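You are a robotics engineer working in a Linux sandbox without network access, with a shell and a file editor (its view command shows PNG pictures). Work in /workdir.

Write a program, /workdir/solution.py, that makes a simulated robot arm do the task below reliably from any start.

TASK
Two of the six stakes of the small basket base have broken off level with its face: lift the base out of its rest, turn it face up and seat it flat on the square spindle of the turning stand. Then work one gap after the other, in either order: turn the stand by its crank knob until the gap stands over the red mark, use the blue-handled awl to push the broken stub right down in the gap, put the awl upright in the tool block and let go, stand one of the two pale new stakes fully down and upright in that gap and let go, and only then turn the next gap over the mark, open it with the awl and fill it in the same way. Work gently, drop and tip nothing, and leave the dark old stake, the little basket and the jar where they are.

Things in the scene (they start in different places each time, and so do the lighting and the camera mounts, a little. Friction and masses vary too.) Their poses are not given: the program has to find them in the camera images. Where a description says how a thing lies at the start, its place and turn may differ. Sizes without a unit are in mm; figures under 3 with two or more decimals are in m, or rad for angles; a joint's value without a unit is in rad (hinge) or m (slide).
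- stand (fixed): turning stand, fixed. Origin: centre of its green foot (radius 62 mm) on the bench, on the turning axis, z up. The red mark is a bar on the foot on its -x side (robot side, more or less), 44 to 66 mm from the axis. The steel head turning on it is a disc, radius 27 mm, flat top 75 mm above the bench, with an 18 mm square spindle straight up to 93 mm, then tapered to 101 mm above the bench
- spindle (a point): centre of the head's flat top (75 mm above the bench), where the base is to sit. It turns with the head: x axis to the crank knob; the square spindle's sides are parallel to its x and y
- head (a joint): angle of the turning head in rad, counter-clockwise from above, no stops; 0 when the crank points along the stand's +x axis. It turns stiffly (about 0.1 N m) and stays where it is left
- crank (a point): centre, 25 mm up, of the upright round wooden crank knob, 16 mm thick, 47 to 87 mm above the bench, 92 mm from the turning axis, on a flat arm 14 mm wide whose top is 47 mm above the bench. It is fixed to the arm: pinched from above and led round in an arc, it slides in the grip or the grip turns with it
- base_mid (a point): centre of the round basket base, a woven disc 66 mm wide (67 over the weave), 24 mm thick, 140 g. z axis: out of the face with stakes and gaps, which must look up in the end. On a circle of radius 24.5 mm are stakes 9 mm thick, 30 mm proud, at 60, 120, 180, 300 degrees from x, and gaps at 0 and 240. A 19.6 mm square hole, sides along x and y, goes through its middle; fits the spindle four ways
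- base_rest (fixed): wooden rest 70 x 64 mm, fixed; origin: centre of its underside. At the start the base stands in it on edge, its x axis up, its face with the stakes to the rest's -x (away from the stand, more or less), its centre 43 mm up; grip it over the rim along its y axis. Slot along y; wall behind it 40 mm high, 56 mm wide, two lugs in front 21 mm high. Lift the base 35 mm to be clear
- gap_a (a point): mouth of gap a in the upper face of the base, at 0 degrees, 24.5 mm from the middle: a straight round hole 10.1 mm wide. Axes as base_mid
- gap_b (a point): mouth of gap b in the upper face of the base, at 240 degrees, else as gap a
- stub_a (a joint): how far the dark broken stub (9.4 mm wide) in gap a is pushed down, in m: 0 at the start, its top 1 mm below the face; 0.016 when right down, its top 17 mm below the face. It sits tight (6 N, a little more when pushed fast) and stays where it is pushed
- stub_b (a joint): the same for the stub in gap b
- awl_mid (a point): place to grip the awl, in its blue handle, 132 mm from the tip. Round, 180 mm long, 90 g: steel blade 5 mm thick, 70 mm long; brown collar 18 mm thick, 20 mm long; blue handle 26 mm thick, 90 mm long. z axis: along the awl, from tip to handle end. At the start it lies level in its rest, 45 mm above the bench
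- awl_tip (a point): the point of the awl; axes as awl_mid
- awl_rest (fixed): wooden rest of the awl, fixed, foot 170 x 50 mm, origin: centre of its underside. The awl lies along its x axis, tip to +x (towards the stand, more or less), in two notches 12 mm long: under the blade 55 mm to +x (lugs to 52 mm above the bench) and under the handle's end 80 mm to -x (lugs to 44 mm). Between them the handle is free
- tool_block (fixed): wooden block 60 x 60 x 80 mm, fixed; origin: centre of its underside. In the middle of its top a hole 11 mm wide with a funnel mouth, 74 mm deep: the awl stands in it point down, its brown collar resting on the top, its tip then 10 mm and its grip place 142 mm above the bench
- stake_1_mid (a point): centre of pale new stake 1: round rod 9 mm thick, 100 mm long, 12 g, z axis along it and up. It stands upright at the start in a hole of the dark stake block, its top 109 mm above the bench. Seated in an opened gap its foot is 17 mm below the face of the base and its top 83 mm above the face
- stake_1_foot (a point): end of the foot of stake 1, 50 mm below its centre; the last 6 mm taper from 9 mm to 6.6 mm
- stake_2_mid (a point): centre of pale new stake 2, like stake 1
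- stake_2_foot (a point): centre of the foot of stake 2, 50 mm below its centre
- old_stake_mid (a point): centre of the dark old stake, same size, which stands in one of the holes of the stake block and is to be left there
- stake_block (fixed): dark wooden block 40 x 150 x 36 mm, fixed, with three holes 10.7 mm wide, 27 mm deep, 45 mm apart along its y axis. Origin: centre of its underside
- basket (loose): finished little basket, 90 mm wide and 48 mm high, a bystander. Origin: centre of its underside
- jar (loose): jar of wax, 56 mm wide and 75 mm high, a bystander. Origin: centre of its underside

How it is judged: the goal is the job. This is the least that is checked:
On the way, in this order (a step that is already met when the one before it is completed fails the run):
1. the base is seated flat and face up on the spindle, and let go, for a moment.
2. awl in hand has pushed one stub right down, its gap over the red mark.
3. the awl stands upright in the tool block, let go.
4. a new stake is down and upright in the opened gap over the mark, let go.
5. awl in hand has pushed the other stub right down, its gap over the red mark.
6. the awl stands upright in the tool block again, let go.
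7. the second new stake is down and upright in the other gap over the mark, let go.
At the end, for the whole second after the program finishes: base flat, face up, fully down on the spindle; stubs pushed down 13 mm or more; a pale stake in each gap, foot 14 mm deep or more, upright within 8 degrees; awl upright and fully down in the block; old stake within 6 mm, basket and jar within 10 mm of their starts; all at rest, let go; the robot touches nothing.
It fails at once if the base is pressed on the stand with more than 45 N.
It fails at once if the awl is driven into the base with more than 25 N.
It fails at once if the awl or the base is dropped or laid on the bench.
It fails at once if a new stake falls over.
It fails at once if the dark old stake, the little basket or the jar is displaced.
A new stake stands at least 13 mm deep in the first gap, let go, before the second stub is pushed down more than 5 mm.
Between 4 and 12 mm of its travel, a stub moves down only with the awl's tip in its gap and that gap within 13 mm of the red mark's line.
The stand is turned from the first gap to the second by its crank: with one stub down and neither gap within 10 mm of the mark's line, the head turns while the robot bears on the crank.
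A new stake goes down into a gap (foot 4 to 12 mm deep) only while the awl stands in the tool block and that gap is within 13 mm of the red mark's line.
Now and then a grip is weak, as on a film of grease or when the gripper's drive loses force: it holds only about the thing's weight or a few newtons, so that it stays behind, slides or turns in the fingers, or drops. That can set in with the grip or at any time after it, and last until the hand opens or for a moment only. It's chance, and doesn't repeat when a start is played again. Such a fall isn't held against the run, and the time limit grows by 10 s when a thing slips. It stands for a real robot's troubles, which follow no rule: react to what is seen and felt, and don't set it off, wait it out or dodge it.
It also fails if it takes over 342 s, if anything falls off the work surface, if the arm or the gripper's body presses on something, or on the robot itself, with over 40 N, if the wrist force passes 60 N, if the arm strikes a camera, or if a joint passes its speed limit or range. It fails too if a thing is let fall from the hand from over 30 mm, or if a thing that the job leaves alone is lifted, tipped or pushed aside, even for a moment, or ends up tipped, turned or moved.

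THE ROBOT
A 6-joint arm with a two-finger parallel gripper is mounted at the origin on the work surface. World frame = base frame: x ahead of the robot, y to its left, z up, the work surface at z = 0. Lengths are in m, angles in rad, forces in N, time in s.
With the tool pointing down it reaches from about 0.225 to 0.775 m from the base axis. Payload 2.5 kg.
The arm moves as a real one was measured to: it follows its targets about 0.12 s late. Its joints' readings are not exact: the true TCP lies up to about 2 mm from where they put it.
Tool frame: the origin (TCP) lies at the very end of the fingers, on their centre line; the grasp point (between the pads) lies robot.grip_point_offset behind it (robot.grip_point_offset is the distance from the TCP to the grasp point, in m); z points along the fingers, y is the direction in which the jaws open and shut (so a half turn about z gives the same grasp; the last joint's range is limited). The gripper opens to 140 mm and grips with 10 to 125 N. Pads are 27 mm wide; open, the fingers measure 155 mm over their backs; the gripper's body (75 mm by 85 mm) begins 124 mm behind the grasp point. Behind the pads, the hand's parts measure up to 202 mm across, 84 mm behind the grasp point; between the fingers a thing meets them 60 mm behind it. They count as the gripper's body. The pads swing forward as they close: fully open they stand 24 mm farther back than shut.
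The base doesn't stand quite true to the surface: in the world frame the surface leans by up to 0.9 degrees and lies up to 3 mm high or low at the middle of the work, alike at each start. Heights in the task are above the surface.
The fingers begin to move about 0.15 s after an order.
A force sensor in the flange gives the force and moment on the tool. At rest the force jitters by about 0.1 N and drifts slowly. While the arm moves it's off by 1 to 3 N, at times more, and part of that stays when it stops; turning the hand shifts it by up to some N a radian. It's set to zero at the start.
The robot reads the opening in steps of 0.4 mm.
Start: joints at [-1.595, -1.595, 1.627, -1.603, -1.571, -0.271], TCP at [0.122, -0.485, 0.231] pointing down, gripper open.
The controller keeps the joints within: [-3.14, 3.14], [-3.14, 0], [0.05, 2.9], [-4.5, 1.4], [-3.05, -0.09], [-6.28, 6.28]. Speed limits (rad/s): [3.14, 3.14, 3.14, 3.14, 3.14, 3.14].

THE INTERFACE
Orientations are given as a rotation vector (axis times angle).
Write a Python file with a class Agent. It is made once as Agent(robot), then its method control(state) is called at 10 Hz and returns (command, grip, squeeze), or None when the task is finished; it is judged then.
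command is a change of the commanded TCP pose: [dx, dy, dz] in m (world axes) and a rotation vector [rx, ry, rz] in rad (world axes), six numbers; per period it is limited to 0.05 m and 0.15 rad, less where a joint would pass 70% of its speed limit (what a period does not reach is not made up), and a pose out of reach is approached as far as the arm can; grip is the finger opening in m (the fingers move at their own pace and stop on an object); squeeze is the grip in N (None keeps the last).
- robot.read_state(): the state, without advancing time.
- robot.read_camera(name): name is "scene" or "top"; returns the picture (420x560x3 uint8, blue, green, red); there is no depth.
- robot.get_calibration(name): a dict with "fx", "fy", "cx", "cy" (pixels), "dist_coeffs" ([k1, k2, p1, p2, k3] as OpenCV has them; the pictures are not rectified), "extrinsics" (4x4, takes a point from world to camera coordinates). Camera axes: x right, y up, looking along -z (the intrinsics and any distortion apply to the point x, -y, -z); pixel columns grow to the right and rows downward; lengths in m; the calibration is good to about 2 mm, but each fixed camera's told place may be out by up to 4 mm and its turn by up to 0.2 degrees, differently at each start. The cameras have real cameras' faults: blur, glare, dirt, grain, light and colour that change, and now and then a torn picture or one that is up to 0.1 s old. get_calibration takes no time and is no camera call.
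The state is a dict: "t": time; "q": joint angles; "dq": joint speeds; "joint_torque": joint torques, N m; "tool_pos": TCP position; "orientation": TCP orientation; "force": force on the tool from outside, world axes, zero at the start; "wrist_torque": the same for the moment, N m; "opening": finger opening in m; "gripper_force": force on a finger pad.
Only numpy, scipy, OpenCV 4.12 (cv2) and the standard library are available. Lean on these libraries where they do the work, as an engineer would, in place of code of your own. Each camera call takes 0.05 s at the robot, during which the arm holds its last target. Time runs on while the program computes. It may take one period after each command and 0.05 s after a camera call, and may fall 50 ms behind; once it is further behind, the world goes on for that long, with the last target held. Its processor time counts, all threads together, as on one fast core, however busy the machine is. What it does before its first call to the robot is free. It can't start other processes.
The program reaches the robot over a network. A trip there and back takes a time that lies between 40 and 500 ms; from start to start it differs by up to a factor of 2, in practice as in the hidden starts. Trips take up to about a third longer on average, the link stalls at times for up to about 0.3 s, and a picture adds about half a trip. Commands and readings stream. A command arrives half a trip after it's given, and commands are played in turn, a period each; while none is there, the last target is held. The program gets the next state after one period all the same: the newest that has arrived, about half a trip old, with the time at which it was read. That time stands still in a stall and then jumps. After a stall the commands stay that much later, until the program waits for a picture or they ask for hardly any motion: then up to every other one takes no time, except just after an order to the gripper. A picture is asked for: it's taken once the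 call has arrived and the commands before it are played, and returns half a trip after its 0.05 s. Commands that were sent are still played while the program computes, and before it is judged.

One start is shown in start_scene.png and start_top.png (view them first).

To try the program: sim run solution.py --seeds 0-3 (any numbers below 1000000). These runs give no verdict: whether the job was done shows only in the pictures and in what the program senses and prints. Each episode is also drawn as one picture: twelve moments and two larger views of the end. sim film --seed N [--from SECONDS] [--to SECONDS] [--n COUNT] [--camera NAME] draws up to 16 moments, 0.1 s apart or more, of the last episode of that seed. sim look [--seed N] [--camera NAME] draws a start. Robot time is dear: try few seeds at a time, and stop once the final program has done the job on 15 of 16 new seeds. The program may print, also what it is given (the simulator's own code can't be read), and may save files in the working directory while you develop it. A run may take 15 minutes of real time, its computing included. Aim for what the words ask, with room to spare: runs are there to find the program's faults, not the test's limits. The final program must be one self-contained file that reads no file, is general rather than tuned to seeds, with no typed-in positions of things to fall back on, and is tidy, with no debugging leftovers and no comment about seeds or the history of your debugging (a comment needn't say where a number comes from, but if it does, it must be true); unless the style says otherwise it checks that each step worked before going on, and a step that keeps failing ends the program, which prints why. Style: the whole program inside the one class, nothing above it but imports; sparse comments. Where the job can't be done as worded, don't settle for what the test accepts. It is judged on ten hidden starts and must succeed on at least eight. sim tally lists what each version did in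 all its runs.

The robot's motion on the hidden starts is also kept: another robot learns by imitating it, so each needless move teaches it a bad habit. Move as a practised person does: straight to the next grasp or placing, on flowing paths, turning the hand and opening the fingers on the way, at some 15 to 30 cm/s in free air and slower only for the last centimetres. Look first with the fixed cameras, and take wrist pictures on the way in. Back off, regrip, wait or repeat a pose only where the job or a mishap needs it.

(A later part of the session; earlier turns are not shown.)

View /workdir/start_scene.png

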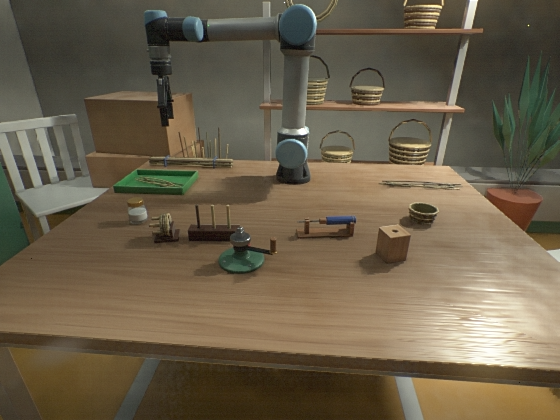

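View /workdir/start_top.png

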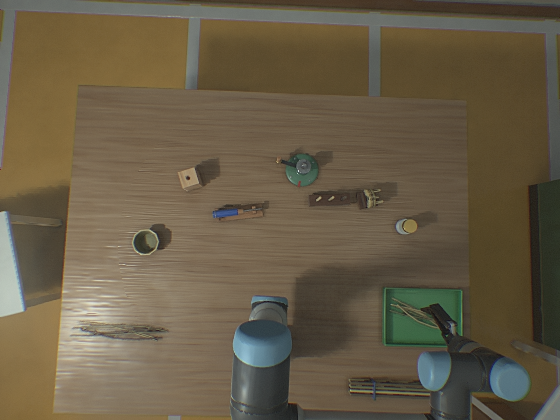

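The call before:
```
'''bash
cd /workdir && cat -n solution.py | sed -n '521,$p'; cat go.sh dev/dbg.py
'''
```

```text
   521	        tool = self.pose(1000 * self.state["tool_pos"], self.state["orientation"])
   522	        point = (np.linalg.inv(self.bench) @ tool @ np.linalg.inv(self.tip))[:3, 3]
   523	        return np.r_[point + self.arm_error(point), self.goal[3:]]
   524	
   525	    def timed(self, poses, speeds):
   526	        """One pose per period through the poses, within limits on speed, joint speed and acceleration."""
   527	        corners = np.vstack([self.goal, poses])
   528	        lengths = np.linalg.norm(np.diff(corners, axis=0) * self.LEVER, axis=1) + 1e-3
   529	        swing = abs(self.wrap(np.diff([self.arm(q)[0] for q in corners], axis=0))).max(1) + 1e-9
   530	        speeds, marks = np.minimum(speeds, 1.8 * lengths / swing), np.r_[0, np.cumsum(lengths)]
   531	        s = np.linspace(0, marks[-1], 200)
   532	        v = speeds[np.clip(np.searchsorted(marks, s) - 1, 0, None)]
   533	        v[[0, -1]] = 0
   534	        v = np.sqrt(np.min(v[None] ** 2 + 2 * 600 * abs(s[:, None] - s[None]), axis=1))
   535	        t = np.r_[0, np.cumsum(2 * s[1] / (v[1:] + v[:-1]))]
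   536	        along = np.interp(np.linspace(0, t[-1], int(np.ceil(t[-1] / 0.1)) + 1), t, s)
   537	        return list(np.column_stack([np.interp(along, marks, c) for c in corners.T])[1:])
   538	
   539	    def follow(self, poses, speeds):
   540	        for q in self.timed(poses, speeds):
   541	            self.last_move, self.goal = q - self.goal, q
   542	            yield from self.wait(1)
   543	
   544	    def travel(self, target, arrive, opening=None):
   545	        """Leaves straight, arcs over whatever is in the way and comes in straight from `arrive`."""
   546	        origin, away = self.goal[:3], np.linalg.norm(self.leave)
   547	        start, end = self.goal + np.r_[self.leave, 0, 0], target + np.r_[arrive, 0, 0]
   548	        width = self.WIDTH[self.held] if self.held else min(100, max(self.opening, opening or 0))
   549	        obstacles, u = self.obstacles(), np.linspace(0, 1, 33)[:, None]
   550	        span = np.linalg.norm(end[:3] - start[:3])
   551	        out, into = (min(span / 4, 40) * d / (np.linalg.norm(d) + 1e-6) for d in (self.leave, arrive))
   552	        arcs = []
   553	        for rise_out, rise_in in sorted(product((0, 40, 90, 160, 240), repeat=2), key=sum):
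   554	            a, b = start + np.r_[out + rise_out * self.UP, 0, 0], end + np.r_[into + rise_in * self.UP, 0, 0]
   555	            arc = (1 - u) ** 3 * start + 3 * u * (1 - u) ** 2 * a + 3 * u ** 2 * (1 - u) * b + u ** 3 * end
   556	            room = self.clearance(arc, width, obstacles, self.held)
   557	            wanted = np.minimum(np.minimum(room[0] + 60 * u[:, 0], room[-1] + 60 * (1 - u[:, 0])) - 2, 22)
   558	            arcs.append((np.max(wanted - room), arc))
   559	            if arcs[-1][0] <= 0:
   560	                break
   561	        arc = min(arcs, key=lambda c: c[0] + 0.02 * c[1][:, 2].max())[1]
   562	        self.note("travel", min(a[0] for a in arcs), len(arcs), max(self.arm(q)[1] for q in arc))
   563	        if max(self.arm(q)[1] for q in arc) > 812:
   564	            raise self.Failure("the way is out of the arm's reach")
   565	        self.leave = np.zeros(3)
   566	        for _ in self.follow([*arc, target], [120] + [290] * (len(arc) - 1) + [100]):
   567	            if opening and (np.linalg.norm(self.goal[:3] - origin) > away or np.allclose(self.goal, target)):
   568	                self.opening = opening
   569	            yield
   570	
   571	    def descent(self, over, zones, firm, limit):
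   572	        """Steps the goal down through (height, speed) zones; yields the held thing's height and load.
   573	
   574	        The hand gives way sideways, creeps above the `firm` load and holds above the limit.
   575	        """
   576	        def pace(height):
   577	            return next((v for z, v in zones if height > z + 1e-6), zones[-1][1])
   578	        ordered, clear = (self.hand(self.goal) @ self.in_hand)[2, 3], zones[0][0] + 18
   579	        stray, given, speed, idle = self.goal - over(ordered), np.zeros(5), 0, 0
   580	        zero, self.last_move = self.state["force"].copy(), np.zeros(5)
   581	        while idle < 6:
   582	            self.leave = max(0, clear - ordered) * self.UP
   583	            if self.shaken and not self.grip_is_weak():
   584	                raise self.Mishap(f"the grip on the {self.held} gave way for a moment")
   585	            force = self.state["force"] - zero
   586	            height = ordered + self.felt()[2] - self.goal[2]
   587	            if force[2] > limit:
   588	                ordered = max(ordered, height - 0.7)
   589	            elif self.fresh or speed > 30:
   590	                speed = min(pace(ordered), pace(height), speed + 35, 1.5 if force[2] > firm else np.inf)
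   591	                floor = next((z for (z, v), (_, slower) in zip(zones, zones[1:]) if ordered > z + 1e-6 and slower < v), zones[-1][0])
   592	                ordered = max(ordered - 0.1 * speed, min(floor, ordered))
   593	                idle += ordered <= zones[-1][0]
   594	            side = np.linalg.norm(force[:2]) + 1e-6
   595	            if self.fresh and speed < 30:
   596	                given[:2] += force[:2] / side * np.clip(0.03 * (side - 2), 0, 0.25)
   597	            stray = 0.4 * stray
   598	            self.goal = over(ordered) + stray + given
   599	            yield height, force[2]
   600	
   601	    def lower(self, over, zones, firm, limit, seat, rim=np.inf):
   602	        """Lowers the held thing until it bears; returns its height and whether it bears.
   603	
   604	        A firm load is enough below the height `seat` or above the height `rim`; between them it takes the limit.
   605	        """
   606	        blocked, height = 0, None
   607	        for height, force in self.descent(over, zones, firm, limit):
   608	            blocked += force > (firm if height > rim else limit)
   609	            if blocked > 5 or (force > firm and height < seat):
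   610	                self.goal[2] = self.felt()[2]
   611	                return height, True
   612	            yield from self.wait(1)
   613	        return height, False
   614	
   615	    # ---------------------------------------------------------------- room and reach
   616	
   617	    def obstacles(self, ignore=()):
   618	        """Upright cylinders (x, y, radius, top) around everything on the bench."""
   619	        shapes = dict(
   620	            stand=[(0, 0, 62, 18), (0, 0, 27, 75), (0, 0, 12, 101)], block=[(0, 0, 40, 80)],
   621	            rack=[(0, y, 27, 36) for y in (-56, -19, 19, 56)], rest=[(0, 0, 42, 10), (18, 0, 28, 40)],
   622	            awl_rest=[(55, 0, 12, 52), (-80, 0, 22, 44)], jar=[(0, 0, 30, 75)], basket=[(0, 0, 47, 48)])
   623	        found = []
   624	        for name, T in self.things.items():
   625	            if name in ignore:
   626	                continue
   627	            if name in shapes:
   628	                found += [(*self.apply(T, (x, y, 0))[:2], r, top) for x, y, r, top in shapes[name]]
   629	            else:
   630	                found += [(*p[:2], r, p[2] + r * (1 - abs(T[2, 2])))
   631	                          for p, r in ((self.apply(T, z * self.UP), r) for z, r in self.sections(name))]
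   632	        found.append((*(self.things["stand"][:3, 3] + self.polar(self.CRANK_RADIUS, self.crank))[:2], 9, 87))
   633	        return np.array(found)
   634	
   635	    @staticmethod
   636	    def sections(name):
   637	        if name == "base":
   638	            return [(-12, 34), (12, 34), (42, 29)]
   639	        if name == "awl":
   640	            return [(z, 3) for z in (0, 20, 40, 60)] + [(z, 13) for z in (80, 105, 130, 155, 180)]
   641	        return [(z, 5) for z in range(0, 101, 20)]
   642	
   643	    def clearance(self, poses, width, obstacles, load=None):
   644	        """Least distance from the hand and its load to the obstacles and the bench, per pose."""
   645	        h = width / 2
   646	        outline = [(13.5, h, 19), (13.5, h + 8, 19), (13.5, h + 8, 4), (13.5, h + 12, -12), (13.5, h + 12, -30),
   647	                   (19, h + 32, -50), (19, h + 12, -50), (19, h + 32, -70), (19, h + 12, -70), (19, (h + 96) / 2, -105),
   648	                   (19, 25, -105), (19, 64, -145), (38, 43, -124), (38, 15, -124), (38, 15, -170), (45, 30, -220),
   649	                   (45, 30, -280), (50, 40, -340)]
   650	        points = [(sx * x, sy * y, z) for x, y, z in outline for sx in (-1, 0, 1) for sy in (-1, 1)]
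   651	        if load:
   652	            ring = [self.polar(r, a, z) for z, r in self.sections(load) for a in np.arange(6) * np.pi / 3]
   653	            points = np.vstack([points, self.apply(self.in_hand, ring)])
   654	        P = np.array([self.apply(self.hand(q), points) for q in poses], np.float32)
   655	        x, y, radius, top = np.float32(obstacles).T
   656	        side = np.hypot(P[..., :1] - x, P[..., 1:2] - y) - radius
   657	        above = P[..., 2:] - top
   658	        gap = np.hypot(np.maximum(side, 0), np.maximum(above, 0)) + np.minimum(np.maximum(side, above), 0)
   659	        return np.minimum(gap.min((1, 2)), P[..., 2].min(1))
   660	
   661	    def arm(self, q):
   662	        """Joint angles (up to constants), shoulder-to-wrist stretch (817 when straight) and links for a pose."""
   663	        H = self.hand(q)
   664	        along, shoulder = H[:3, 2], 162.5 * self.UP
   665	        wrist = q[:3] - 325 * along
   666	        pan = np.arctan2(wrist[1], wrist[0]) - np.arcsin(min(1, 133.3 / np.hypot(*wrist[:2])))
   667	        ahead, left = self.polar(1, pan), self.polar(1, pan + np.pi / 2)
   668	        link = np.cross(along, left)
   669	        link /= np.linalg.norm(link)
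   670	        joint = wrist - 99.7 * link
   671	        stretch = np.hypot(joint @ ahead, joint[2] - 162.5)
   672	        lift = np.arctan2(joint[2] - 162.5, joint @ ahead) + np.arccos(min(1, (425 ** 2 + stretch ** 2 - 392.2 ** 2) / (850 * stretch)))
   673	        elbow = shoulder + 425 * (np.cos(lift) * ahead + np.sin(lift) * self.UP)
   674	        fore = np.arctan2((joint - elbow)[2], (joint - elbow) @ ahead)
   675	        angles = [pan, lift, fore - lift, np.arctan2(link[2], link @ ahead) - fore,
   676	                  np.arccos(along @ left), np.arctan2(link @ H[:3, 1], link @ H[:3, 0])]
   677	        links = [(shoulder + 138 * left, elbow + 138 * left, 70), (elbow, joint - 133 * left, 60), (joint - 190 * left, joint, 55),
   678	                 (joint - 60 * link, wrist, 55), (wrist - 60 * along, q[:3] - 125 * along, 52), (q[:3] - 125 * along, q[:3], 30)]
   679	        return angles, stretch, links
   680	
   681	    def merit(self, q, width, ignore):
   682	        """Room around a hand pose, less a penalty for nearing the end of the arm's reach."""
   683	        backed = q - np.r_[60 * self.hand(q)[:3, 2], 0, 0]
   684	        room = self.clearance([q, (q + backed) / 2, backed], width, self.obstacles(ignore)).min()
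   685	        return min(room, 15) - max(0, self.arm(backed)[1] - 785)
   686	
   687	    # ---------------------------------------------------------------- seeing
   688	
   689	    def survey(self):
   690	        """Finds every thing in both cameras and brings the cameras into agreement."""
   691	        pics = self.pictures(("top", "scene"), 3)
   692	        feats = {name: self.features(pic) for name, pic in pics.items()}
   693	        free = dict(feats)
   694	        kinds = dict(
   695	            stand=(self.stand_parts(), [0]),
   696	            awl_rest=(self.parts("awl_rest") + self.put(self.awl_in_rest(), self.parts("awl")), range(0, 360, 20)),
   697	            basket=(self.parts("basket"), [0]),
   698	            jar=(self.parts("jar"), [0]),
   699	            rack=(self.parts("rack") + self.rack_stakes(None), range(0, 180, 15)),
   700	            rest=(self.parts("rest") + self.put(self.base_in_rest(), self.parts("base")), range(0, 360, 20)),
   701	            block=(self.parts("block"), range(0, 90, 23)))
   702	        places, models = {}, {}
   703	        for name, (parts, yaws) in kinds.items():
   704	            towards = places["stand"][:2] if name in ("awl_rest", "rest") else None
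   705	            score, places[name] = self.search(free, parts, np.radians(yaws), towards)
   706	            self.note("found", name, places[name], score)
   707	            models[name] = lambda x, parts=parts: self.put(self.flat(*x[:3]), parts)
   708	            if name == "stand":
   709	                point, parts = np.r_[places[name][:2], 40], models[name](places[name])
   710	                sightings = [(n, 0, self.project(cam, point) + self.match(cam, feats[n], parts, 7)[1]) for n, cam in self.cams.items()]
   711	                places[name][:2] = self.align_cameras(sightings, [point[:2]])[0]
   712	            free["top"] = free["top"] * (1 - self.mask(self.cams["top"], models[name](places[name]), (0, 0, 560, 420), 2))[..., None]
   713	
   714	        axis, circle = self.flat(*places["stand"][:2], 0), np.radians(np.arange(0, 360, 6))
   715	        mark = circle[self.choose(feats, [self.put(axis, self.stand_parts(None, a)) for a in circle], ("top",))]
   716	        crank = circle[self.choose(feats, [self.put(axis, self.stand_parts(a, mark)) for a in circle], self.cams)]
   717	        places["stand"] = np.r_[places["stand"][:2], crank, mark]
   718	        models["stand"] = lambda x: self.put(self.flat(*x[:2], 0), self.stand_parts(*x[2:]))
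   719	
   720	        def refit(name, names, rounds):
   721	            front = [p for n in places if places[n][0] > places[name][0] for p in models[n](places[n])]
   722	            views = [(self.cams[n], pics[n], front if n == "scene" else []) for n in names]
   723	            steps = np.array([1, 1, 0.02, 0.03])[:len(places[name])]
   724	            return self.fit(views, models[name], places[name], steps, 4 * steps, rounds)
   725	
   726	        def rack(x, old):
   727	            return self.put(self.flat(*x), self.parts("rack") + self.rack_stakes(old))
   728	        fitted = ("stand", "awl_rest", "rack", "rest", "block")
   729	        for name in fitted:
   730	            places[name] = refit(name, self.cams, 5)[0]
   731	        old = self.choose(feats, [rack(places["rack"], i) for i in range(3)], self.cams)
   732	        models["rack"] = lambda x: rack(x, old)
   733	        sightings = [(n, k, self.project(self.cams[n], np.r_[refit(name, [n], 4)[0][:2], 40]))
   734	                     for k, name in enumerate(fitted) for n in self.cams]
   735	        for name, xy in zip(fitted, self.align_cameras(sightings, [places[name][:2] for name in fitted])):
   736	            places[name][:2] = xy
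   737	            places[name], quality = refit(name, self.cams, 4)
   738	            self.note("fitted", name, places[name], quality)
   739	            if quality < 0.4:
   740	                raise self.Failure(f"the {name} cannot be made out in the pictures")
< truncated lines 221-576 >
...eight = near / (1 + error / (20 * noise))
  1097	        palette = np.zeros((256, 1, 4), np.float32)
  1098	        palette[1:, 0, :3], palette[used[1:], 0, :3], palette[0, 0, 3] = mean, colours, 1
  1099	        counted = near if fingers_count else near * (A[:, used[1:] >= self.FIRST_FINGER_LABEL].sum(1) < 0.02)
  1100	        return SimpleNamespace(
  1101	            window=window, back=back, palette=palette, A=A, solve=solve, residual=residual, weight=weight / (10 * noise),
  1102	            error=error @ counted, contrast=((image - back) ** 2).sum(2).ravel() @ counted, image=image, seen=seen, channels=channels)
  1103	
  1104	    def fit(self, views, model, start, steps, spread, rounds, fingers_count=False):
  1105	        """Gauss-Newton fit of a drawn model to views; returns the parameters and the share of contrast explained."""
  1106	        x, steps = np.array(start, float), np.array(steps, float)
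  1107	        pull = (steps / spread) ** 2
  1108	        for left in range(rounds, 0, -1):
  1109	            blur = 0.7 if left < 5 else 0.95
  1110	            H, g, error, contrast = np.diag(pull), pull * (start - x) / steps, 1e-6, 1e-6
  1111	            parts, variants = model(x), [model(x + s * d) for d in np.diag(steps) for s in (1, -1)]
  1112	            for view in views:
  1113	                if not (e := self.explain(view, parts, blur, fingers_count)):
  1114	                    continue
  1115	                labels = [cv2.merge([self.draw(view[0], variant, e.window, 6)] * 4) for variant in variants]
  1116	                drawn = [cv2.resize(cv2.LUT(picture, e.palette), e.window[2:], interpolation=cv2.INTER_AREA) for picture in labels]
  1117	                changes = [self.soft(plus - minus, blur) / 2 for plus, minus in zip(drawn[::2], drawn[1::2])]
  1118	                J = np.array([(c[..., :3] + c[..., 3:] * e.back).reshape(-1, 3) for c in changes])
  1119	                J -= e.A @ (e.solve @ J.T).T
  1120	                weighted = (J * e.weight[:, None]).reshape(len(x), -1)
  1121	                H += weighted @ J.reshape(len(x), -1).T
  1122	                g += weighted @ e.residual.ravel()
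  1123	                error, contrast = error + e.error, contrast + e.contrast
  1124	                if left == 1 and hasattr(self, "dbg"): self.dbg(e.image @ np.linalg.inv(e.channels).T, (e.image - e.residual.reshape(e.image.shape)) @ np.linalg.inv(e.channels).T * (0.6 + 0.4 * e.seen[..., None]))
  1125	            step = np.linalg.solve(H, g)
  1126	            x += steps * step * min(1, 3 / (np.abs(step).max() + 1e-9))
  1127	        return x, 1 - error / contrast
  1128	
  1129	    @staticmethod
  1130	    def soft(picture, sigma):
  1131	        return cv2.GaussianBlur(picture, (0, 0), sigma)
  1132	
  1133	    # ---------------------------------------------------------------- drawing
  1134	
  1135	    def camera(self, calibration):
  1136	        extrinsics = np.array(calibration["extrinsics"], float)
  1137	        extrinsics[:3, 3] *= 1000
  1138	        told = np.diag([1.0, -1, -1, 1]) @ extrinsics @ self.bench
  1139	        K = np.array([[calibration["fx"], 0, calibration["cx"]], [0, calibration["fy"], calibration["cy"]], [0, 0, 1]])
  1140	        return dict(T=told, told=told, K=K, lens=np.array(calibration["dist_coeffs"], float))
  1141	
  1142	    def project(self, cam, points):
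  1143	        local = self.apply(cam["T"], points)
  1144	        uv = cv2.projectPoints(local.reshape(-1, 3), np.zeros(3), np.zeros(3), cam["K"], cam["lens"])[0]
  1145	        return uv.reshape(*local.shape[:-1], 2)
  1146	
  1147	    def slide(self, cam, point, shift):
  1148	        """The point moved at its own height so that its image moves by `shift` pixels."""
  1149	        pixel = np.array([[self.project(cam, point) + shift]])
  1150	        eye = np.linalg.inv(cam["T"])
  1151	        ray = eye[:3, :3] @ np.r_[cv2.undistortPoints(pixel, cam["K"], cam["lens"]).ravel(), 1]
  1152	        return eye[:3, 3] + ray * (point[2] - eye[2, 3]) / ray[2]
  1153	
  1154	    def window(self, cam, parts, pad):
  1155	        uv = self.project(cam, np.vstack([v[:-1] for _, v in parts]))
  1156	        low = np.clip(np.floor(uv.min(0)) - pad, 0, (550, 410)).astype(int)
  1157	        high = np.clip(np.ceil(uv.max(0)) + pad, low + 8, (560, 420)).astype(int)
  1158	        return (*low, *(high - low))
  1159	
  1160	    def draw(self, cam, parts, window, sub):
  1161	        """Label picture of the parts, `sub` times oversampled, one label per paint and face."""
  1162	        x, y, w, h = window
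  1163	        labels, paints = np.zeros((h * sub, w * sub), np.uint8), list(self.PAINT)
  1164	        points, ends = np.vstack([v for _, v in parts]), np.cumsum([len(v) for _, v in parts])
  1165	        uv = np.int32(np.round(((self.project(cam, points) - (x, y) + 0.5) * sub - 0.5) * 16))
  1166	        for i in np.argsort(-np.linalg.norm(self.apply(cam["T"], points[ends - 1]), axis=1), kind="stable"):
  1167	            paint, corners = parts[i]
  1168	            ring, first = uv[ends[i] - len(corners):ends[i] - 1], 1 + 6 * paints.index(paint)
  1169	            n = len(ring) // 2
  1170	            if n > 4:
  1171	                cv2.fillConvexPoly(labels, cv2.convexHull(ring), first + 2, 8, 4)
  1172	            if paint in self.SHADED:
  1173	                axis = ring[n:].mean(0) - ring[:n].mean(0)
  1174	                across = np.array([axis[1], -axis[0]]) / (np.hypot(*axis) + 1e-6)
  1175	                side = (ring - ring.mean(0)) @ across
  1176	                for k, edge in ((3, side.max() / 3), (4, side.min() / 3)):
  1177	                    strip = ring - np.maximum(side - edge, 0)[:, None] * across
  1178	                    cv2.fillConvexPoly(labels, cv2.convexHull(np.int32(strip)), first + k, 8, 4)
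  1179	            for k, face in enumerate(ring[self.BOX_FACES] if n == 4 else (ring[:n][::-1].copy(), ring[n:])):
  1180	                if cv2.contourArea(face, True) < 0:
  1181	                    cv2.fillConvexPoly(labels, face, first + k, 8, 4)
  1182	        return labels
  1183	
  1184	    def mask(self, cam, parts, window, grow):
  1185	        if not parts:
  1186	            return np.zeros(window[:1:-1], np.float32)
  1187	        return cv2.dilate(np.float32(self.draw(cam, parts, window, 1) > 0), np.ones((3, 3)), iterations=grow)
  1188	
  1189	    # A part is (paint, corners); its last corner only sets the order of drawing, far to near.
  1190	
  1191	    @staticmethod
  1192	    def box(paint, x, y, z, order):
  1193	        ring = [(x[0], y[0]), (x[1], y[0]), (x[1], y[1]), (x[0], y[1])]
  1194	        return paint, np.array([(*xy, h) for h in z for xy in ring] + [order], float)
  1195	
  1196	    @staticmethod
  1197	    def rod(paint, radius, z, order, at=(0, 0), n=12):
  1198	        angles = np.arange(n) * 2 * np.pi / n
  1199	        ring = np.c_[np.cos(angles), np.sin(angles)]
  1200	        return paint, np.vstack([np.c_[at + r * ring, np.full(n, h)] for r, h in zip(np.broadcast_to(radius, 2), z)] + [order])
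  1201	
  1202	    def put(self, T, parts):
  1203	        return [(paint, self.apply(T, corners)) for paint, corners in parts]
  1204	
  1205	    def parts(self, name):
  1206	        box, rod = self.box, self.rod
  1207	        if name == "base":
  1208	            parts = [rod("weave", 32, (-11, 11), (0, 0, 0), n=24)]
  1209	            parts += [rod("stake", 4, (11, 41), (0, 0, .3), self.polar(24.5, a)[:2]) for a in np.radians([60, 120, 180, 300])]
  1210	            for z in (-11, 11):
  1211	                parts += [rod("face", 31, (z, z), (0, 0, z / 110), n=24), box("square", (-9.8, 9.8), (-9.8, 9.8), (z, z), (0, 0, z / 55))]
  1212	                parts += [rod("gap", 5, (z, z), (0, 0, z / 55), self.polar(24.5, a)[:2]) for a in self.GAPS]
  1213	            return parts
  1214	        if name == "awl":
  1215	            return [rod("blade", (1, 2.5), (0, 6), (0, 0, 129)), rod("blade", 2.5, (6, 70), (0, 0, 129.5)),
  1216	                    rod("collar", 8.5, (70, 90), (0, 0, 130)), rod("handle", 12.2, (90, 179.3), (0, 0, 130.5))]
  1217	        if name in ("stake_1", "stake_2", "old"):
  1218	            paint = "old" if name == "old" else "new"
  1219	            return [rod(paint, (3, 4), (0, 6), (0, 0, 88)), rod(paint, 4, (6, 100), (0, 0, 89))]
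  1220	        if name == "stand":
  1221	            return self.stand_parts(self.crank, self.mark)
  1222	        if name == "awl_rest":
  1223	            return self.awl_rest_parts()
  1224	        return dict(
  1225	            block=[box("block", (-30, 30), (-30, 30), (0, 80), (0, 0, 0)), box("lid", (-30, 30), (-30, 30), (80, 80), (0, 0, 1)),
  1226	                   rod("hole", 7.2, (80, 80), (0, 0, 2))],
  1227	            rack=[box("rack", (-19.6, 19.6), (-74.6, 74.6), (0, 36), (0, 0, 0))],
  1228	            rest=[box("rest", (-35, 35), (-32, 32), (0, 8), (0, 0, 0)), box("wall", (13.5, 23), (-28, 28), (8, 40), (2, 0, 43))],
  1229	            jar=[rod("glass", 28, (0, 62), (0, 0, 0)), rod("cap", 25, (62, 75), (0, 0, 1))],
  1230	            basket=[rod("weave", (34, 45), (0, 48), (0, 0, 0)), rod("face", 45, (48, 48), (0, 0, 1)), rod("inside", 39, (48, 48), (0, 0, 2))])[name]
  1231	
  1232	    def stand_parts(self, crank=None, mark=None):
  1233	        box, rod = self.box, self.rod
  1234	        parts = [rod("foot", 61.3, (0, 7.5), (0, 0, 0), n=32), rod("cone", (61.3, 23), (7.5, 15), (0, 0, 1), n=32),
  1235	                 rod("neck", 16, (15, 41), (0, 0, 3)), rod("hub", 19, (41, 62), (0, 0, 4)), rod("steel", 26.3, (62, 75), (0, 0, 5), n=24),
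  1236	                 rod("spindle", 11, (75, 93), (0, 0, 6)), rod("spindle", (11, 6), (93, 101), (0, 0, 7))]
  1237	        if crank is not None:
  1238	            parts += self.put(self.flat(0, 0, crank), [box("arm", (18, 98), (-7, 7), (42.5, 47), (.1, 0, 4)),
  1239	                                                       rod("knob", 7.8, (47, 87), (.1, 0, 5), (92, 0))])
  1240	        if mark is not None:
  1241	            parts += self.put(self.flat(0, 0, mark), [box("mark", (44, 66), (-3.5, 3.5), (8, 11), (0, 0, 2))])
  1242	        return parts
  1243	
  1244	    def awl_rest_parts(self):
  1245	        return [self.box("tray", (-85, 85), (-25, 25), (0, 5), (-44, 0, 0)), self.box("lug", (49, 61), (-9, 9), (5, 52), (-44, 0, 20)),
  1246	                self.box("lug", (-86, -74), (-20, 20), (5, 40), (-44, 0, 20))]
  1247	
  1248	    def rack_stakes(self, old):
  1249	        return [self.rod("old" if i == old else "stake", 3.8, (36, 109), (0, y / 100, 2), (0, y)) for i, y in enumerate((-45, 0, 45))]
  1250	
  1251	    def finger_parts(self, width):
  1252	        end, h = self.tip[2, 3] - self.setback(width) - 0.3, width / 2
  1253	        return [self.box(paint + side, (-12.9, 12.9), sorted((k * h, k * (h + thick))), (end - z[0], end - z[1]), (0, k * (h + 4), -z[1] / 30))
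  1254	                for k, side in ((1, "_a"), (-1, "_b")) for paint, thick, z in (("pad", 7.5, (33, 0)), ("back", 10, (65, 33)))]
  1255	
  1256	    def base_in_rest(self):
  1257	        return self.pose((1, 0, 43), (0, -np.pi / 2, 0))
  1258	
  1259	    def awl_in_rest(self):
  1260	        return self.pose((86, 0, 45), (0, -np.pi / 2, 0))
  1261	
  1262	    # ---------------------------------------------------------------- geometry
  1263	
  1264	    @staticmethod
  1265	    def setback(width):
  1266	        """How far the pads stand behind their shut position at this opening."""
  1267	        return 100 - np.sqrt(100 ** 2 - (width / 2 - 4.7) ** 2)
  1268	
  1269	    @staticmethod
  1270	    def pose(position=(0, 0, 0), turn=(0, 0, 0)):
  1271	        T = np.eye(4)
  1272	        T[:3, :3], T[:3, 3] = cv2.Rodrigues(np.array(turn, float))[0], position
  1273	        return T
  1274	
  1275	    def flat(self, x, y, yaw, z=0.0):
  1276	        return self.pose((x, y, z), (0, 0, yaw))
  1277	
  1278	    def hand(self, q):
  1279	        return self.pose(q[:3], (0, 0, q[3])) @ self.pose(turn=(0, q[4] + np.pi, 0))
  1280	
  1281	    @staticmethod
  1282	    def apply(T, points):
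  1283	        return np.asarray(points, float) @ T[:3, :3].T + T[:3, 3]
  1284	
  1285	    @staticmethod
  1286	    def polar(radius, angle, z=0.0):
  1287	        return np.array([radius * np.cos(angle), radius * np.sin(angle), z])
  1288	
  1289	    @staticmethod
  1290	    def yaw_of(T):
  1291	        return np.arctan2(T[1, 0], T[0, 0])
  1292	
  1293	    @staticmethod
  1294	    def wrap(angle):
  1295	        return (angle + np.pi) % (2 * np.pi) - np.pi
#!/bin/bash
cd /workdir; mkdir -p runs; cat solution.py dev/dbg.py > dev/run.py; sim run dev/run.py --seeds $1


import pickle, time, os
np.set_printoptions(precision=2, suppress=True, linewidth=200)
_Base = Agent
class _Rec:
    def __init__(s, r): s.r = r; s.pics = []; s.grip_point_offset = r.grip_point_offset; s.a = None
    def get_calibration(s, n): return s.r.get_calibration(n)
    def read_state(s): return s.r.read_state()
    def read_camera(s, n):
        im = s.r.read_camera(n); s.pics.append((len(s.a.log), n, im)); return im
class Agent(_Base):
    def __init__(s, robot):
        s.log = []; s.fits = []; s.notes = []; s.snaps = []
        r = _Rec(robot); r.a = s
        super().__init__(r); s.first = s.state
    def note(s, *a):
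        s.notes.append((len(s.log), a))
        if a[0] not in ('second', 'found', 'align', 'fitted', 'travel', 'slides', 'grain') or (a[0] == 'travel' and a[1] > 0):
            print('%.1f' % s.state['t'], *[round(float(x), 2) if isinstance(x, (float, np.floating)) else x for x in a])
    def dbg(s, a, b): s.fits.append((len(s.log), a.copy(), b))
    def pictures(s, *a, **k):
        p = super().pictures(*a, **k)
        s.snaps.append((len(s.log), p, {k: pickle.loads(pickle.dumps(v)) for k, v in s.__dict__.items() if k in ('cams', 'things', 'goal', 'offset', 'held', 'in_hand', 'gaps', 'opened', 'doubt', 'seated', 'shaken', 'opening', 'crank', 'mark', 'state')}))
        return p
    def control(s, st):
        try: r = super().control(st)
        except Exception:
            import traceback; print(traceback.format_exc()); r = None
        s.log.append((st, s.goal.copy(), s.felt(), s.opening, s.held))
        if r is None or len(s.log) % 100 == 0 or (s.notes and s.notes[-1][0] == len(s.log) - 1 and False):
            if not hasattr(s, 'fn'): s.fn = '/workdir/runs/r_%d.pkl' % (abs(s.robot.get_calibration('top')['extrinsics'][2, 3]) * 1e6 % 1e5); print(s.fn)
            if r is None:
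                for n in ('top', 'scene'): s.robot.read_camera(n)
            d = dict(log=s.log, notes=s.notes, cal={n: s.robot.get_calibration(n) for n in ('top', 'scene')}, state=s.first)
            if r is None: d.update(pics=s.robot.pics, fits=s.fits, snaps=[(i, {n: np.uint8(p[n] + .5) for n in p}, v) for i, p, v in s.snaps])
            pickle.dump(d, open(s.fn, 'wb'))
        return r
```

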